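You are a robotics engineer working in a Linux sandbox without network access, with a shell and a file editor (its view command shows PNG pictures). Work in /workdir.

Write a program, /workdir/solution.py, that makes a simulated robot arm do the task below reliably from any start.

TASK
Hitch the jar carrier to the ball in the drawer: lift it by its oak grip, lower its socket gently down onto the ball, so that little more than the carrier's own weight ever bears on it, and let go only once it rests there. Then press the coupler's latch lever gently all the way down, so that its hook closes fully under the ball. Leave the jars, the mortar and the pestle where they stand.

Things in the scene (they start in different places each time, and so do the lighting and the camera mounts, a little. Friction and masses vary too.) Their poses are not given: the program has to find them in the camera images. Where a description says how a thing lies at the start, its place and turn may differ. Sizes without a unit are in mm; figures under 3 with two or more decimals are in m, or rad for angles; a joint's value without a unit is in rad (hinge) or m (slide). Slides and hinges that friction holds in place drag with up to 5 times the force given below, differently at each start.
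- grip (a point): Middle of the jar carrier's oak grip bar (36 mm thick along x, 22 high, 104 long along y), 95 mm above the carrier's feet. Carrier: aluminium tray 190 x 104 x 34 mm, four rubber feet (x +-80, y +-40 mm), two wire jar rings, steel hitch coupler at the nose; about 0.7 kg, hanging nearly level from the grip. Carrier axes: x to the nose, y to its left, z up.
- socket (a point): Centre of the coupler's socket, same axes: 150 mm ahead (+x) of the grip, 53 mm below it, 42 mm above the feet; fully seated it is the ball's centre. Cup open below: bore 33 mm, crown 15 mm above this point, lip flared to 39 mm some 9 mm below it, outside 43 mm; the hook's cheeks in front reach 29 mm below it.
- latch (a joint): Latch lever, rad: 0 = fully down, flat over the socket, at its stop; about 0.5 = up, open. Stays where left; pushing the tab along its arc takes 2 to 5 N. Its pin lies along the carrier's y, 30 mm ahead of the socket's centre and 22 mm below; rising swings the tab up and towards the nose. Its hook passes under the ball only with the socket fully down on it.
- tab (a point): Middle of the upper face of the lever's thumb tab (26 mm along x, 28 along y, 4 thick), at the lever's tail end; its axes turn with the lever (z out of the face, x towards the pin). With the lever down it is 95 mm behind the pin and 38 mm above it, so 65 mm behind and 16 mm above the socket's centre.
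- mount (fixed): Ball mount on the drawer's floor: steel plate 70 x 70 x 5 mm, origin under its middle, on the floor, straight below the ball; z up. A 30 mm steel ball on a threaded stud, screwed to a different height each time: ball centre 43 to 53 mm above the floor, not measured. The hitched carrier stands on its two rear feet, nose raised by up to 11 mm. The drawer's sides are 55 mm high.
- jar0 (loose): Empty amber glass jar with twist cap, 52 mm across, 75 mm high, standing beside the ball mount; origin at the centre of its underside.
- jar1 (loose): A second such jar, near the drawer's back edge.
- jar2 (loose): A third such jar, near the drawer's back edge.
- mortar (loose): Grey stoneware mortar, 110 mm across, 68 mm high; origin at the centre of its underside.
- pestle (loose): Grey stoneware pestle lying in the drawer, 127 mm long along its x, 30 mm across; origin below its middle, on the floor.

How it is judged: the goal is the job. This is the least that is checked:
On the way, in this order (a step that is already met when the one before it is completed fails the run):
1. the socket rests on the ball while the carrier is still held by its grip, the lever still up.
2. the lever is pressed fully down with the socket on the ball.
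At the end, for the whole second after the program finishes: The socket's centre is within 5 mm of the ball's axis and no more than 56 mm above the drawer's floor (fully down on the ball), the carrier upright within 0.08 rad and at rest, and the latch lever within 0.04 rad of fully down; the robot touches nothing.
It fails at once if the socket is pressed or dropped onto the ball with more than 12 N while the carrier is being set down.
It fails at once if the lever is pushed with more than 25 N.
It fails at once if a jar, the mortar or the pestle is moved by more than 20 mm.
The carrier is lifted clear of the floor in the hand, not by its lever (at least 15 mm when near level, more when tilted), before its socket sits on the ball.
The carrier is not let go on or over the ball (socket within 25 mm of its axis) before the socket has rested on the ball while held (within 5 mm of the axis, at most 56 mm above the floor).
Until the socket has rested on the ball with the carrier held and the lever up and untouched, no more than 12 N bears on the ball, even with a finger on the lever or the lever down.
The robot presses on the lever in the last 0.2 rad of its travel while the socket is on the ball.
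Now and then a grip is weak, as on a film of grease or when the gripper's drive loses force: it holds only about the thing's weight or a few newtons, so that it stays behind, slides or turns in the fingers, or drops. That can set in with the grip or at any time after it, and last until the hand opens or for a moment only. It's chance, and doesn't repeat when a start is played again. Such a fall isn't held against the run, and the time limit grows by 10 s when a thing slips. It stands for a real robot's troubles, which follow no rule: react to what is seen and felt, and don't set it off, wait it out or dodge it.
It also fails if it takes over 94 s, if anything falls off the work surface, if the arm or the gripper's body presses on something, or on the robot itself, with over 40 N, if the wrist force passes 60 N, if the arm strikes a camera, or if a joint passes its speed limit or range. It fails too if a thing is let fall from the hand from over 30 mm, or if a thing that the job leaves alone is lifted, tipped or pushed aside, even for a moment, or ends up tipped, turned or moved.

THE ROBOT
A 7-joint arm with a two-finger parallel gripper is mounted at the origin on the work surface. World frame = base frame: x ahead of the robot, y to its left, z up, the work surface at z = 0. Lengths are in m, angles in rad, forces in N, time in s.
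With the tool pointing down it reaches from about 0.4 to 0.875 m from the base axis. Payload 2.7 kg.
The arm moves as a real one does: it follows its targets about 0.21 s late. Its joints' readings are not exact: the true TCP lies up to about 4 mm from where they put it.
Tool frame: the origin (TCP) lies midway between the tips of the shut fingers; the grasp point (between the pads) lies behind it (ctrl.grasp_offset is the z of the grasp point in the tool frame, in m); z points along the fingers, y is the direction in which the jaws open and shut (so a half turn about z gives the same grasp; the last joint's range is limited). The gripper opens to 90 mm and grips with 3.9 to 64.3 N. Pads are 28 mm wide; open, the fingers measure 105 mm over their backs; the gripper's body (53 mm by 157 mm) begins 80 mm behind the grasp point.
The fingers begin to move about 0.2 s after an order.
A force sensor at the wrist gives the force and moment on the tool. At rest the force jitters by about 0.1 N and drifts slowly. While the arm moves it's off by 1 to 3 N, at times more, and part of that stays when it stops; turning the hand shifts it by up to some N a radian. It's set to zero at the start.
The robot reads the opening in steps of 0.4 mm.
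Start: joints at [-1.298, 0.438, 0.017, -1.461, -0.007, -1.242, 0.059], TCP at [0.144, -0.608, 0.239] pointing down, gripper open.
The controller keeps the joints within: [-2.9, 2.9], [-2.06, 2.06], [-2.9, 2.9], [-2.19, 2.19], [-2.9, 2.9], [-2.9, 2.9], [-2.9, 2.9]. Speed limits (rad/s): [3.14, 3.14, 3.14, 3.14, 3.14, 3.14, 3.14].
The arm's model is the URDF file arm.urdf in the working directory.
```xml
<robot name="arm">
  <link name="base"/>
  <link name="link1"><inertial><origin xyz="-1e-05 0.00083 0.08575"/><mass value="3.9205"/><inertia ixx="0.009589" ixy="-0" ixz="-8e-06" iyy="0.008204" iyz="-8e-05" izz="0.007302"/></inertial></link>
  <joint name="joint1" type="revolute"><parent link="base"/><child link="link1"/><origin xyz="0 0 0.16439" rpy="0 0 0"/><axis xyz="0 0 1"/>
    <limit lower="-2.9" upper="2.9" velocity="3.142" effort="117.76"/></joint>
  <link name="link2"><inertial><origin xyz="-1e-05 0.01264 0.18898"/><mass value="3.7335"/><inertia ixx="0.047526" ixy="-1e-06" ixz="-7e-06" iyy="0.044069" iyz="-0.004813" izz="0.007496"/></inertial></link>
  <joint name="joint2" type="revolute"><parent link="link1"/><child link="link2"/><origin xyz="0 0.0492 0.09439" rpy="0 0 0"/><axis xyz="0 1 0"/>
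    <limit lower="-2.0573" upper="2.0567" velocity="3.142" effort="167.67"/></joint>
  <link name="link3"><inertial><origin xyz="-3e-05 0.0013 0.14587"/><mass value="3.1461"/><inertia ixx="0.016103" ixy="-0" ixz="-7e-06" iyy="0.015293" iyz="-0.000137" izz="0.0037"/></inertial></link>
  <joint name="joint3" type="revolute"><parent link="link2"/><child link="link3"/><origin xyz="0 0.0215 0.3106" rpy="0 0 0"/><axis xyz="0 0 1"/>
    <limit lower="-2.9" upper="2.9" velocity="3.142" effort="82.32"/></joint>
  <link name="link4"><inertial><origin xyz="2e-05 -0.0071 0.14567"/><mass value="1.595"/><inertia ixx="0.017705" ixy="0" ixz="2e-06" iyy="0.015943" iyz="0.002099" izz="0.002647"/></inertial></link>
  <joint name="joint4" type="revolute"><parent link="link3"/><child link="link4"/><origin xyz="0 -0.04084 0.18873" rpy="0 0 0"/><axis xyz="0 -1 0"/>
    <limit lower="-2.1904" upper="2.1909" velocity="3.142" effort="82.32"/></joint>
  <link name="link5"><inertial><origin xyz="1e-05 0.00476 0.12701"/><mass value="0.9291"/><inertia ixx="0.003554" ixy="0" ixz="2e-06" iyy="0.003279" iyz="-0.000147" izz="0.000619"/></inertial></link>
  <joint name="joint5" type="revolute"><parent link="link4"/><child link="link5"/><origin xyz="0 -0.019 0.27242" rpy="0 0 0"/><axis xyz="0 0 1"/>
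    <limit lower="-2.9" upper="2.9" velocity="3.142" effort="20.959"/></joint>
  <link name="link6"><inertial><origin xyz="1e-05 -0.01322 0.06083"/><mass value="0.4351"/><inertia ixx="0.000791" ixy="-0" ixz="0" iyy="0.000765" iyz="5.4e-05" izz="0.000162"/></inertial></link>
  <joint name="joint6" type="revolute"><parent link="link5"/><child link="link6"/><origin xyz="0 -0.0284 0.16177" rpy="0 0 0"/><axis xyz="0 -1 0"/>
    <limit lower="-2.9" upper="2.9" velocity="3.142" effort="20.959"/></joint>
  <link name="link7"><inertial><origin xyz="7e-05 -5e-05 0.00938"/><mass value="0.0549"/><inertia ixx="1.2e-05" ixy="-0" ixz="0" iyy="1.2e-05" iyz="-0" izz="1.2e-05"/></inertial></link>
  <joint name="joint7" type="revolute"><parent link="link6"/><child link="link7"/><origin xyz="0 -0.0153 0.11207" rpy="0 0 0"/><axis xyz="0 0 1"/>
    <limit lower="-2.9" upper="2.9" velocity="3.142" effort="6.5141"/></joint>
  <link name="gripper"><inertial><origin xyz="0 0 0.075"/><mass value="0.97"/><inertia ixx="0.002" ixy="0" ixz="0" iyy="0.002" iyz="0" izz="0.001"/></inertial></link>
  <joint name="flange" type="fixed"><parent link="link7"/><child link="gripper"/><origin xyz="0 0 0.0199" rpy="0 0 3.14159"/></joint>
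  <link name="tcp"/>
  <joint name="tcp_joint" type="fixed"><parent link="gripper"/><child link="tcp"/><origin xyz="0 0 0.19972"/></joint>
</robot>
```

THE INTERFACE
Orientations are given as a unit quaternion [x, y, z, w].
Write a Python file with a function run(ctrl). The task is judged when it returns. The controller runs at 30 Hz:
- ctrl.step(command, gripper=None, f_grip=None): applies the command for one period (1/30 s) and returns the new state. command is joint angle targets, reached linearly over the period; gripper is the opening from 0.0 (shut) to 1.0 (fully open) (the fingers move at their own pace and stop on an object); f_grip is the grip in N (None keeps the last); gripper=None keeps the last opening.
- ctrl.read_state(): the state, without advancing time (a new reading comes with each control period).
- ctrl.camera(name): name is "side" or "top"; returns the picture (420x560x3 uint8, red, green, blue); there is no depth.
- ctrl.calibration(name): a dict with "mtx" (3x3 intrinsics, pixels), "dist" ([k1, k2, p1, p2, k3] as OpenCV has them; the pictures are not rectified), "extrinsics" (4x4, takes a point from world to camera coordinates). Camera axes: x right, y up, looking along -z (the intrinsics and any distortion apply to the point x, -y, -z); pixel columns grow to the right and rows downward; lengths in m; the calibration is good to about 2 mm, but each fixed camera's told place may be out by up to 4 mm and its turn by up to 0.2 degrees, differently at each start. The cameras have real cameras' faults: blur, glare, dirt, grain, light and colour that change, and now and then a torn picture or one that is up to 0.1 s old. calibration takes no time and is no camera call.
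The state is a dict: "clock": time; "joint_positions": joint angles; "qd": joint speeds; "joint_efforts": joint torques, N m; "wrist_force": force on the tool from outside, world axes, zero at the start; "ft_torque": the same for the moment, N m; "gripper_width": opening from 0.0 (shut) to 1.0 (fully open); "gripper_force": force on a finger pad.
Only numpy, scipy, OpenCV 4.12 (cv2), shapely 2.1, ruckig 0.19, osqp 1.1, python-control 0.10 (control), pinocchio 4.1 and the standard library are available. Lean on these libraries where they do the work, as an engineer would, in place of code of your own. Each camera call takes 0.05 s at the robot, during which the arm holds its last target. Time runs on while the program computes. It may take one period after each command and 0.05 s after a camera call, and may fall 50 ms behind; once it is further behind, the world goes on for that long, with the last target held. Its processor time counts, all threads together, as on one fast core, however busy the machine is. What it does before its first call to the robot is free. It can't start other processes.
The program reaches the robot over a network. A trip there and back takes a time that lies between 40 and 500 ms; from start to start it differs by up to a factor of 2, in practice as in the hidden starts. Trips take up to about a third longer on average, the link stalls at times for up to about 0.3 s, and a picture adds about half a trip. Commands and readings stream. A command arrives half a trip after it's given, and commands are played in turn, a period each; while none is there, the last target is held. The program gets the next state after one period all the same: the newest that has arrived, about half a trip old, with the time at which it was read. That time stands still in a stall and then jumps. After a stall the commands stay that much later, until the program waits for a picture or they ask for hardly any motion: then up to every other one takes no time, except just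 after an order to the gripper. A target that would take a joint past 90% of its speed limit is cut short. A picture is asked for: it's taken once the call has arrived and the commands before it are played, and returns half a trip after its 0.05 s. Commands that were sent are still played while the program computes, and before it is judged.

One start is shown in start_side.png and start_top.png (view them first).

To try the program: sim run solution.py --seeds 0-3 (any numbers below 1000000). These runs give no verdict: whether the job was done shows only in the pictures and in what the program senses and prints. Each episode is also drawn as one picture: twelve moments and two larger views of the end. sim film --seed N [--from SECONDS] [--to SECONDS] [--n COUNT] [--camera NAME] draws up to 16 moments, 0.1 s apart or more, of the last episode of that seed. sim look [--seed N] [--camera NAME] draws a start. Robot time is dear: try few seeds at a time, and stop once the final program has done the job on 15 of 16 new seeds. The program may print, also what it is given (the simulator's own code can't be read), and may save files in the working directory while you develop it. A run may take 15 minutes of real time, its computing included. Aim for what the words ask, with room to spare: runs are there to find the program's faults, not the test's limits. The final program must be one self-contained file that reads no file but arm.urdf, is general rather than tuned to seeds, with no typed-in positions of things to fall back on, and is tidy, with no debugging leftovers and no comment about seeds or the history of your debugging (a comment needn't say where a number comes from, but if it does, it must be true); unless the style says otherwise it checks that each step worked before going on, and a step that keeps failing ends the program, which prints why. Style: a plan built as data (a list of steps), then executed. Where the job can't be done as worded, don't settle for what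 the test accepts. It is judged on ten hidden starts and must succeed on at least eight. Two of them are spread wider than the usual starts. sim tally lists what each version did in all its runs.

```bash
cd /workdir; ls -la; cat arm.urdf | head -80; sim --help; nproc
```

View /workdir/start_side.png

View /workdir/start_top.png

```text
total 672
drwxr-xr-x  3 agent agent   4096 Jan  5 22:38 .
drwxr-xr-x 23 root  root    4096 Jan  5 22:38 ..
-rw-r--r--  1 agent agent   3460 Jan  1  1970 arm.urdf
drwxr-xr-x  2 agent agent   4096 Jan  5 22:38 pics
-rw-r--r--  1 agent agent 434017 Jan  1  1970 start_side.png
-rw-r--r--  1 agent agent 235435 Jan  1  1970 start_top.png
<robot name="arm">
  <link name="base"/>
  <link name="link1"><inertial><origin xyz="-1e-05 0.00083 0.08575"/><mass value="3.9205"/><inertia ixx="0.009589" ixy="-0" ixz="-8e-06" iyy="0.008204" iyz="-8e-05" izz="0.007302"/></inertial></link>
  <joint name="joint1" type="revolute"><parent link="base"/><child link="link1"/><origin xyz="0 0 0.16439" rpy="0 0 0"/><axis xyz="0 0 1"/>
    <limit lower="-2.9" upper="2.9" velocity="3.142" effort="117.76"/></joint>
  <link name="link2"><inertial><origin xyz="-1e-05 0.01264 0.18898"/><mass value="3.7335"/><inertia ixx="0.047526" ixy="-1e-06" ixz="-7e-06" iyy="0.044069" iyz="-0.004813" izz="0.007496"/></inertial></link>
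  <joint name="joint2" type="revolute"><parent link="link1"/><child link="link2"/><origin xyz="0 0.0492 0.09439" rpy="0 0 0"/><axis xyz="0 1 0"/>
    <limit lower="-2.0573" upper="2.0567" velocity="3.142" effort="167.67"/></joint>
  <link name="link3"><inertial><origin xyz="-3e-05 0.0013 0.14587"/><mass value="3.1461"/><inertia ixx="0.016103" ixy="-0" ixz="-7e-06" iyy="0.015293" iyz="-0.000137" izz="0.0037"/></inertial></link>
  <joint name="joint3" type="revolute"><parent link="link2"/><child link="link3"/><origin xyz="0 0.0215 0.3106" rpy="0 0 0"/><axis xyz="0 0 1"/>
    <limit lower="-2.9" upper="2.9" velocity="3.142" effort="82.32"/></joint>
  <link name="link4"><inertial><origin xyz="2e-05 -0.0071 0.14567"/><mass value="1.595"/><inertia ixx="0.017705" ixy="0" ixz="2e-06" iyy="0.015943" iyz="0.002099" izz="0.002647"/></inertial></link>
  <joint name="joint4" type="revolute"><parent link="link3"/><child link="link4"/><origin xyz="0 -0.04084 0.18873" rpy="0 0 0"/><axis xyz="0 -1 0"/>
    <limit lower="-2.1904" upper="2.1909" velocity="3.142" effort="82.32"/></joint>
  <link name="link5"><inertial><origin xyz="1e-05 0.00476 0.12701"/><mass value="0.9291"/><inertia ixx="0.003554" ixy="0" ixz="2e-06" iyy="0.003279" iyz="-0.000147" izz="0.000619"/></inertial></link>
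  <joint name="joint5" type="revolute"><parent link="link4"/><child link="link5"/><origin xyz="0 -0.019 0.27242" rpy="0 0 0"/><axis xyz="0 0 1"/>
    <limit lower="-2.9" upper="2.9" velocity="3.142" effort="20.959"/></joint>
  <link name="link6"><inertial><origin xyz="1e-05 -0.01322 0.06083"/><mass value="0.4351"/><inertia ixx="0.000791" ixy="-0" ixz="0" iyy="0.000765" iyz="5.4e-05" izz="0.000162"/></inertial></link>
  <joint name="joint6" type="revolute"><parent link="link5"/><child link="link6"/><origin xyz="0 -0.0284 0.16177" rpy="0 0 0"/><axis xyz="0 -1 0"/>
    <limit lower="-2.9" upper="2.9" velocity="3.142" effort="20.959"/></joint>
  <link name="link7"><inertial><origin xyz="7e-05 -5e-05 0.00938"/><mass value="0.0549"/><inertia ixx="1.2e-05" ixy="-0" ixz="0" iyy="1.2e-05" iyz="-0" izz="1.2e-05"/></inertial></link>
  <joint name="joint7" type="revolute"><parent link="link6"/><child link="link7"/><origin xyz="0 -0.0153 0.11207" rpy="0 0 0"/><axis xyz="0 0 1"/>
    <limit lower="-2.9" upper="2.9" velocity="3.142" effort="6.5141"/></joint>
  <link name="gripper"><inertial><origin xyz="0 0 0.075"/><mass value="0.97"/><inertia ixx="0.002" ixy="0" ixz="0" iyy="0.002" iyz="0" izz="0.001"/></inertial></link>
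  <joint name="flange" type="fixed"><parent link="link7"/><child link="gripper"/><origin xyz="0 0 0.0199" rpy="0 0 3.14159"/></joint>
  <link name="tcp"/>
  <joint name="tcp_joint" type="fixed"><parent link="gripper"/><child link="tcp"/><origin xyz="0 0 0.19972"/></joint>
</robot>usage: sim [-h] {run,look,film,tally} ...

positional arguments:
  {run,look,film,tally}

options:
  -h, --help            show this help message and exit
4
```

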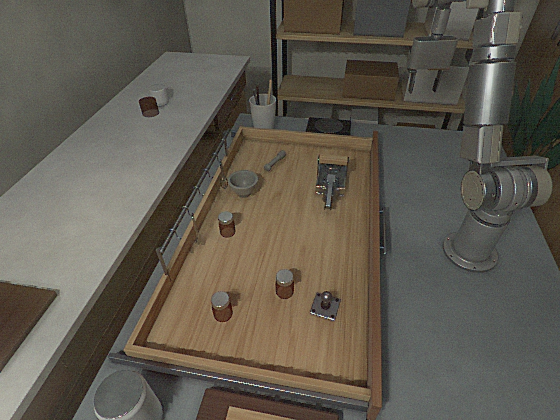

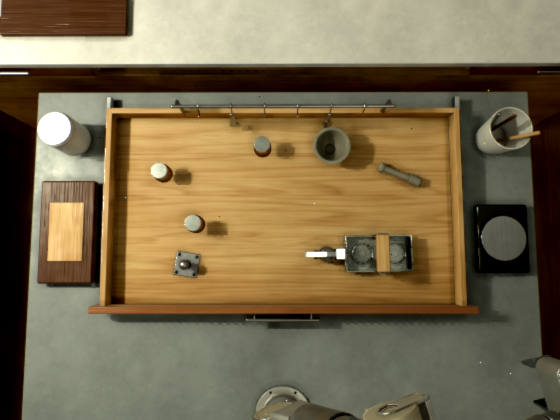

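```bash
cd /workdir; for c in run look film tally; do sim $c --help; done; ls pics; python -c "
import cv2,numpy as np
t=cv2.imread('start_top.png');s=cv2.imread('start_side.png')
def z(i,x,y,w,h,k): return cv2.resize(i[y:y+h,x:x+w],None,fx=k,fy=k,interpolation=cv2.INTER_CUBIC)
a=np.hstack([z(t,295,215,130,80,7),z(t,155,205,70,80,7)])
b=np.hstack([z(s,270,140,130,80,7),z(s,275,255,70,80,7)])
cv2.imwrite('z.png',np.vstack([a,b]))"
```

View /workdir/z.png

```text
usage: sim run [-h] [--seeds SEEDS] [--film] program

positional arguments:
  program

options:
  -h, --help     show this help message and exit
  --seeds SEEDS
  --film
usage: sim look [-h] [--seed SEED] [--camera CAMERA]

options:
  -h, --help       show this help message and exit
  --seed SEED
  --camera CAMERA
usage: sim film [-h] [--seed SEED] [--from START] [--to STOP] [--n N]
                [--camera CAMERA]

options:
  -h, --help       show this help message and exit
  --seed SEED
  --from START
  --to STOP
  --n N
  --camera CAMERA
usage: sim tally [-h] [program]

positional arguments:
  program

options:
  -h, --help  show this help message and exit
```

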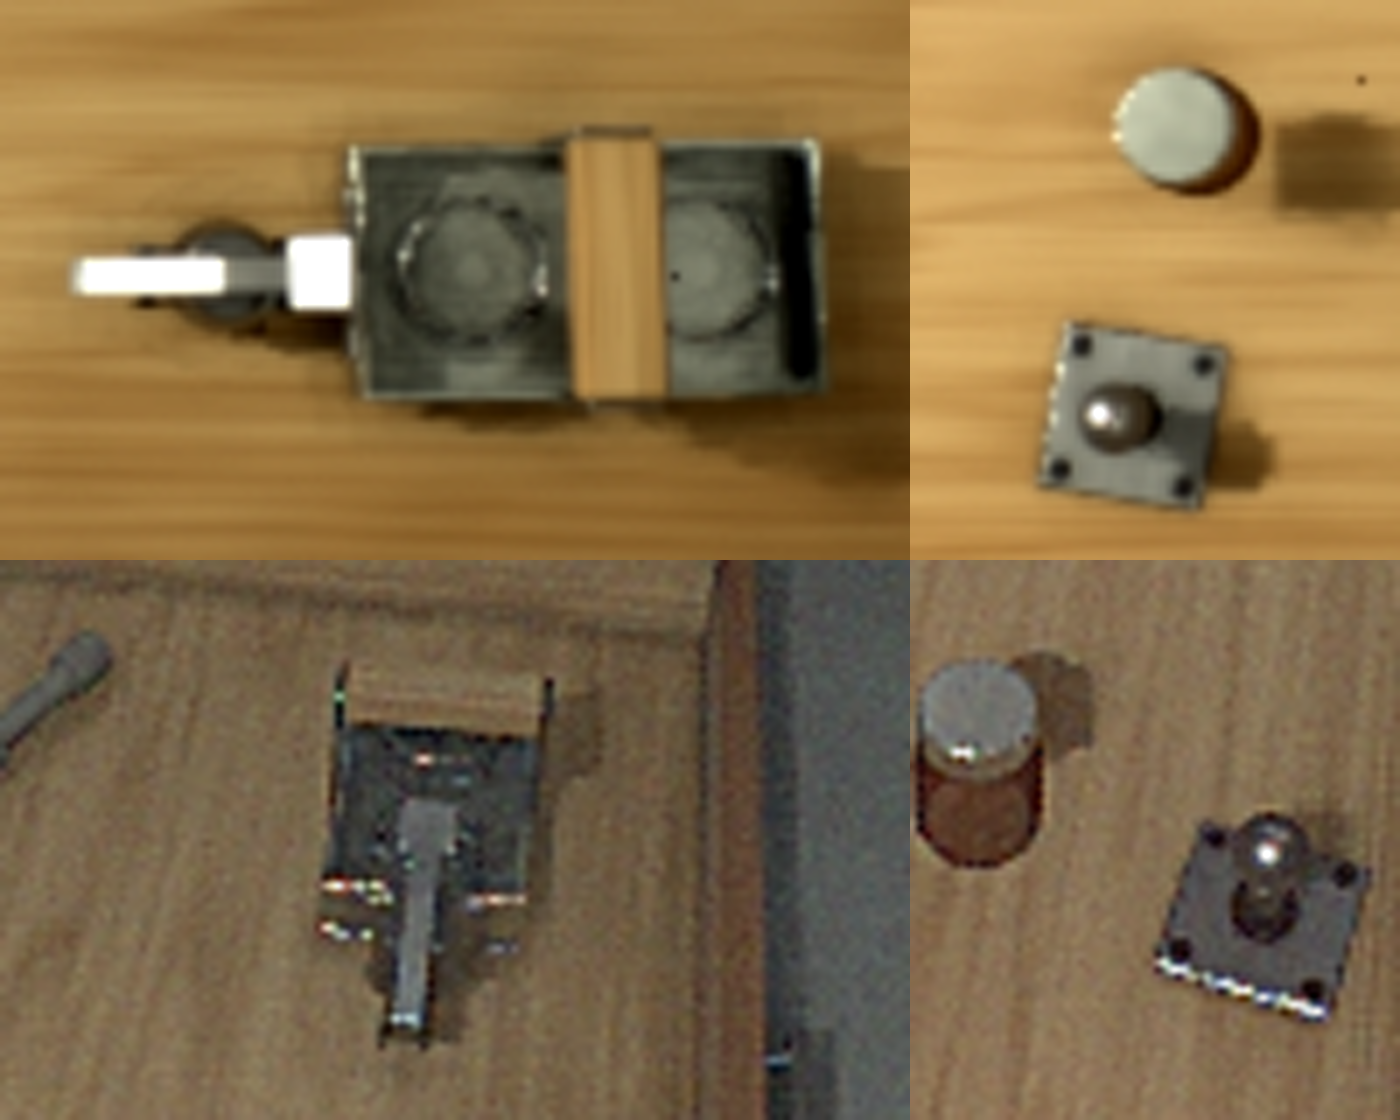

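```bash
cd /workdir; mkdir -p data; cat > cap.py <<'E'
import numpy as np, pickle, time, os
def run(ctrl):
    d={'cal':{n:ctrl.calibration(n) for n in('top','side')},'top':[],'side':[]}
    s=ctrl.read_state(); t0=s['clock']
    for i in range(3):
        for n in('top','side'): d[n].append(ctrl.camera(n))
    s=ctrl.read_state(); print(s['clock']-t0, ctrl.grasp_offset)
    k=time.time_ns()
    pickle.dump(d,open(f'data/c{k}.pkl','wb')); print(k)
    if len(os.listdir('data'))<2: print(s,d['cal'],[a for a in dir(ctrl) if a[0]!='_'])
E
time sim run cap.py --seeds 0-11; ls data pics
```

```text
seed 0: ran (2.87 s)
  peaks (forces smoothed over 0.04 s; joint_speed as a share of its limit): {'wrist_N': 0.03, 'joint_speed': 0.0}
  printed:
    1.5 -0.0115
    1799188750471569632
seed 1: ran (2.98 s)
  peaks (forces smoothed over 0.04 s; joint_speed as a share of its limit): {'wrist_N': 0.03, 'joint_speed': 0.0}
  printed:
    1.6167 -0.0115
    1799188750502408270
seed 2: ran (3.28 s)
  peaks (forces smoothed over 0.04 s; joint_speed as a share of its limit): {'wrist_N': 0.03, 'joint_speed': 0.0}
  printed:
    1.9 -0.0115
    1799188750537397658
seed 3: ran (2.58 s)
  peaks (forces smoothed over 0.04 s; joint_speed as a share of its limit): {'wrist_N': 0.03, 'joint_speed': 0.0}
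  printed:
    1.2333 -0.0115
    1799188750352820739
    {'clock': 1.2333, 'joint_positions': array([-1.29790142,  0.4392923 ,  0.01656364, -1.46225707, -0.00727422,
           -1.24179867,  0.05850178]), 'qd': array([ 0.00095472,  0.00118456, -0.00020089, -0.00082756, -0.0035328 ,
           -0.00031069, -0.00051811]), 'joint_efforts': array([ 1.57512935e-03, -2.87395753e+01, -1.08004201e+00,  1.13880047e+01,
           -5.43061100e-01, -1.79431622e-02, -1.16941270e-03]), 'wrist_force': array([-0.01648045,  0.00841476, -0.17602993]), 'ft_torque': array([-2.95618256e-03, -3.52525874e-06, -1.29433488e-03]), 'gripper_force': 0.0, 'gripper_width': 0.9988839285714285} {'top': {'mtx': array([[530.705     ,   0.        , 275.79      ],
           [  0.        , 530.08666667, 196.67833333],
           [  0.        ,   0.        ,   1.        ]]), 'dist': array([0., 0., 0., 0., 0.]), 'extrinsics': array([[ 0.02323247, -0.99971352, -0.00575548,  0.02599231],
           [ 0.99408908,  0.02249029,  0.1062125 , -0.60454398],
           [-0.10605263, -0.00818904,  0.9943268 , -1.53698947],
           [ 0.        ,  0.        ,  0.        ,  1.        ]])}, 'side': {'mtx': array([[361.9,   0. , 279.5],
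           [  0. , 361.9, 209.5],
           [  0. ,   0. ,   1. ]]), 'dist': array([-0.,  0.,  0.,  0.,  0.]), 'extrinsics': array([[-0.97525145, -0.22096255,  0.00775657,  0.58891987],
           [ 0.1495781 , -0.6335378 ,  0.75911544, -0.16991873],
           [-0.162822  ,  0.74148864,  0.65090982, -1.13478391],
           [ 0.        ,  0.        ,  0.        ,  1.        ]])}} ['MotionError', 'calibration', 'camera', 'grasp_offset', 'read_state', 'step']
seed 4: ran (3.13 s)
  peaks (forces smoothed over 0.04 s; joint_speed as a share of its limit): {'wrist_N': 0.03, 'joint_speed': 0.0}
  printed:
    1.75 -0.0115
    1799188754552089519
seed 5: ran (2.92 s)
  peaks (forces smoothed over 0.04 s; joint_speed as a share of its limit): {'wrist_N': 0.03, 'joint_speed': 0.0}
  printed:
    1.5583 -0.0115
    1799188754482822153
seed 6: ran (3.2 s)
  peaks (forces smoothed over 0.04 s; joint_speed as a share of its limit): {'wrist_N': 0.03, 'joint_speed': 0.0}
  printed:
    1.825 -0.0115
    1799188754860946171
seed 7: ran (2.99 s)
  peaks (forces smoothed over 0.04 s; joint_speed as a share of its limit): {'wrist_N': 0.03, 'joint_speed': 0.0}
  printed:
    1.625 -0.0115
    1799188754855485971
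seed 8: ran (2.88 s)
  peaks (forces smoothed over 0.04 s; joint_speed as a share of its limit): {'wrist_N': 0.03, 'joint_speed': 0.0}
  printed:
    1.5083 -0.0115
    1799188758729706390
seed 9: ran (3.28 s)
  peaks (forces smoothed over 0.04 s; joint_speed as a share of its limit): {'wrist_N': 0.03, 'joint_speed': 0.0}
  printed:
    1.8833 -0.0115
    1799188758960810996
seed 10: ran (3.27 s)
  peaks (forces smoothed over 0.04 s; joint_speed as a share of its limit): {'wrist_N': 0.03, 'joint_speed': 0.0}
  printed:
    1.8833 -0.0115
    1799188759322348625
seed 11: ran (2.86 s)
  peaks (forces smoothed over 0.04 s; joint_speed as a share of its limit): {'wrist_N': 0.03, 'joint_speed': 0.0}
  printed:
    1.5 -0.0115
    1799188759026083102
12 run
data:
c1799188750352820739.pkl
c1799188750471569632.pkl
c1799188750502408270.pkl
c1799188750537397658.pkl
c1799188754482822153.pkl
c1799188754552089519.pkl
c1799188754855485971.pkl
c1799188754860946171.pkl
c1799188758729706390.pkl
c1799188758960810996.pkl
c1799188759026083102.pkl
c1799188759322348625.pkl

pics:

real	0m13.217s
user	0m0.014s
sys	0m0.009s
```

```bash
cd /workdir/data; i=0; for k in 750471569632 750502408270 750537397658 750352820739 754552089519 754482822153 754860946171 754855485971 758729706390 758960810996 759322348625 759026083102; do mv c1799188$k.pkl s$i.pkl; i=$((i+1)); done; cd ..; python -c "
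import cv2,numpy as np,pickle
np.set_printoptions(precision=3,suppress=True)
D=[pickle.load(open(f'data/s{i}.pkl','rb')) for i in range(12)]
for n,sl in (('top',np.s_[70:340,60:510]),('side',np.s_[100:420,70:450])):
  cv2.imwrite(n+'.png',np.vstack([np.hstack([D[r*3+c][n][0][sl][...,::-1] for c in range(3)]) for r in range(4)]))
  for d in D:
    c=d['cal'][n];print(np.linalg.inv(c['extrinsics'])[:3,3],c['dist'],c['mtx'][0])
"
```

View /workdir/top.png

View /workdir/side.png

```text
[0.429 0.016 1.566] [0. 0. 0. 0. 0.] [530.705   0.    275.79 ]
[0.414 0.026 1.588] [0. 0. 0. 0. 0.] [530.705   0.    275.79 ]
[0.424 0.044 1.591] [0. 0. 0. 0. 0.] [530.705   0.    275.79 ]
[0.437 0.027 1.593] [0. 0. 0. 0. 0.] [530.705   0.    275.79 ]
[0.415 0.013 1.592] [0. 0. 0. 0. 0.] [530.705   0.    275.79 ]
[0.423 0.039 1.58 ] [0. 0. 0. 0. 0.] [530.705   0.    275.79 ]
[0.451 0.012 1.581] [0. 0. 0. 0. 0.] [530.705   0.    275.79 ]
[0.412 0.018 1.572] [0. 0. 0. 0. 0.] [530.705   0.    275.79 ]
[0.445 0.036 1.582] [0. 0. 0. 0. 0.] [530.705   0.    275.79 ]
[0.422 0.025 1.592] [0. 0. 0. 0. 0.] [530.705   0.    275.79 ]
[0.45  0.018 1.598] [0. 0. 0. 0. 0.] [530.705   0.    275.79 ]
[0.421 0.019 1.598] [0. 0. 0. 0. 0.] [530.705   0.    275.79 ]
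[0.435 0.842 0.863] [-0.  0.  0.  0.  0.] [361.9   0.  279.5]
[0.435 0.857 0.877] [-0.  0.  0.  0.  0.] [361.9   0.  279.5]
[0.431 0.859 0.899] [-0.  0.  0.  0.  0.] [361.9   0.  279.5]
[0.415 0.864 0.863] [-0.  0.  0.  0.  0.] [361.9   0.  279.5]
[0.451 0.83  0.892] [-0.  0.  0.  0.  0.] [361.9   0.  279.5]
[0.419 0.853 0.882] [-0.  0.  0.  0.  0.] [361.9   0.  279.5]
[0.436 0.841 0.875] [-0.  0.  0.  0.  0.] [361.9   0.  279.5]
[0.417 0.837 0.883] [-0.  0.  0.  0.  0.] [361.9   0.  279.5]
[0.451 0.845 0.901] [-0.  0.  0.  0.  0.] [361.9   0.  279.5]
[0.449 0.858 0.887] [-0.  0.  0.  0.  0.] [361.9   0.  279.5]
[0.453 0.859 0.901] [-0.  0.  0.  0.  0.] [361.9   0.  279.5]
[0.441 0.84  0.904] [-0.  0.  0.  0.  0.] [361.9   0.  279.5]
```

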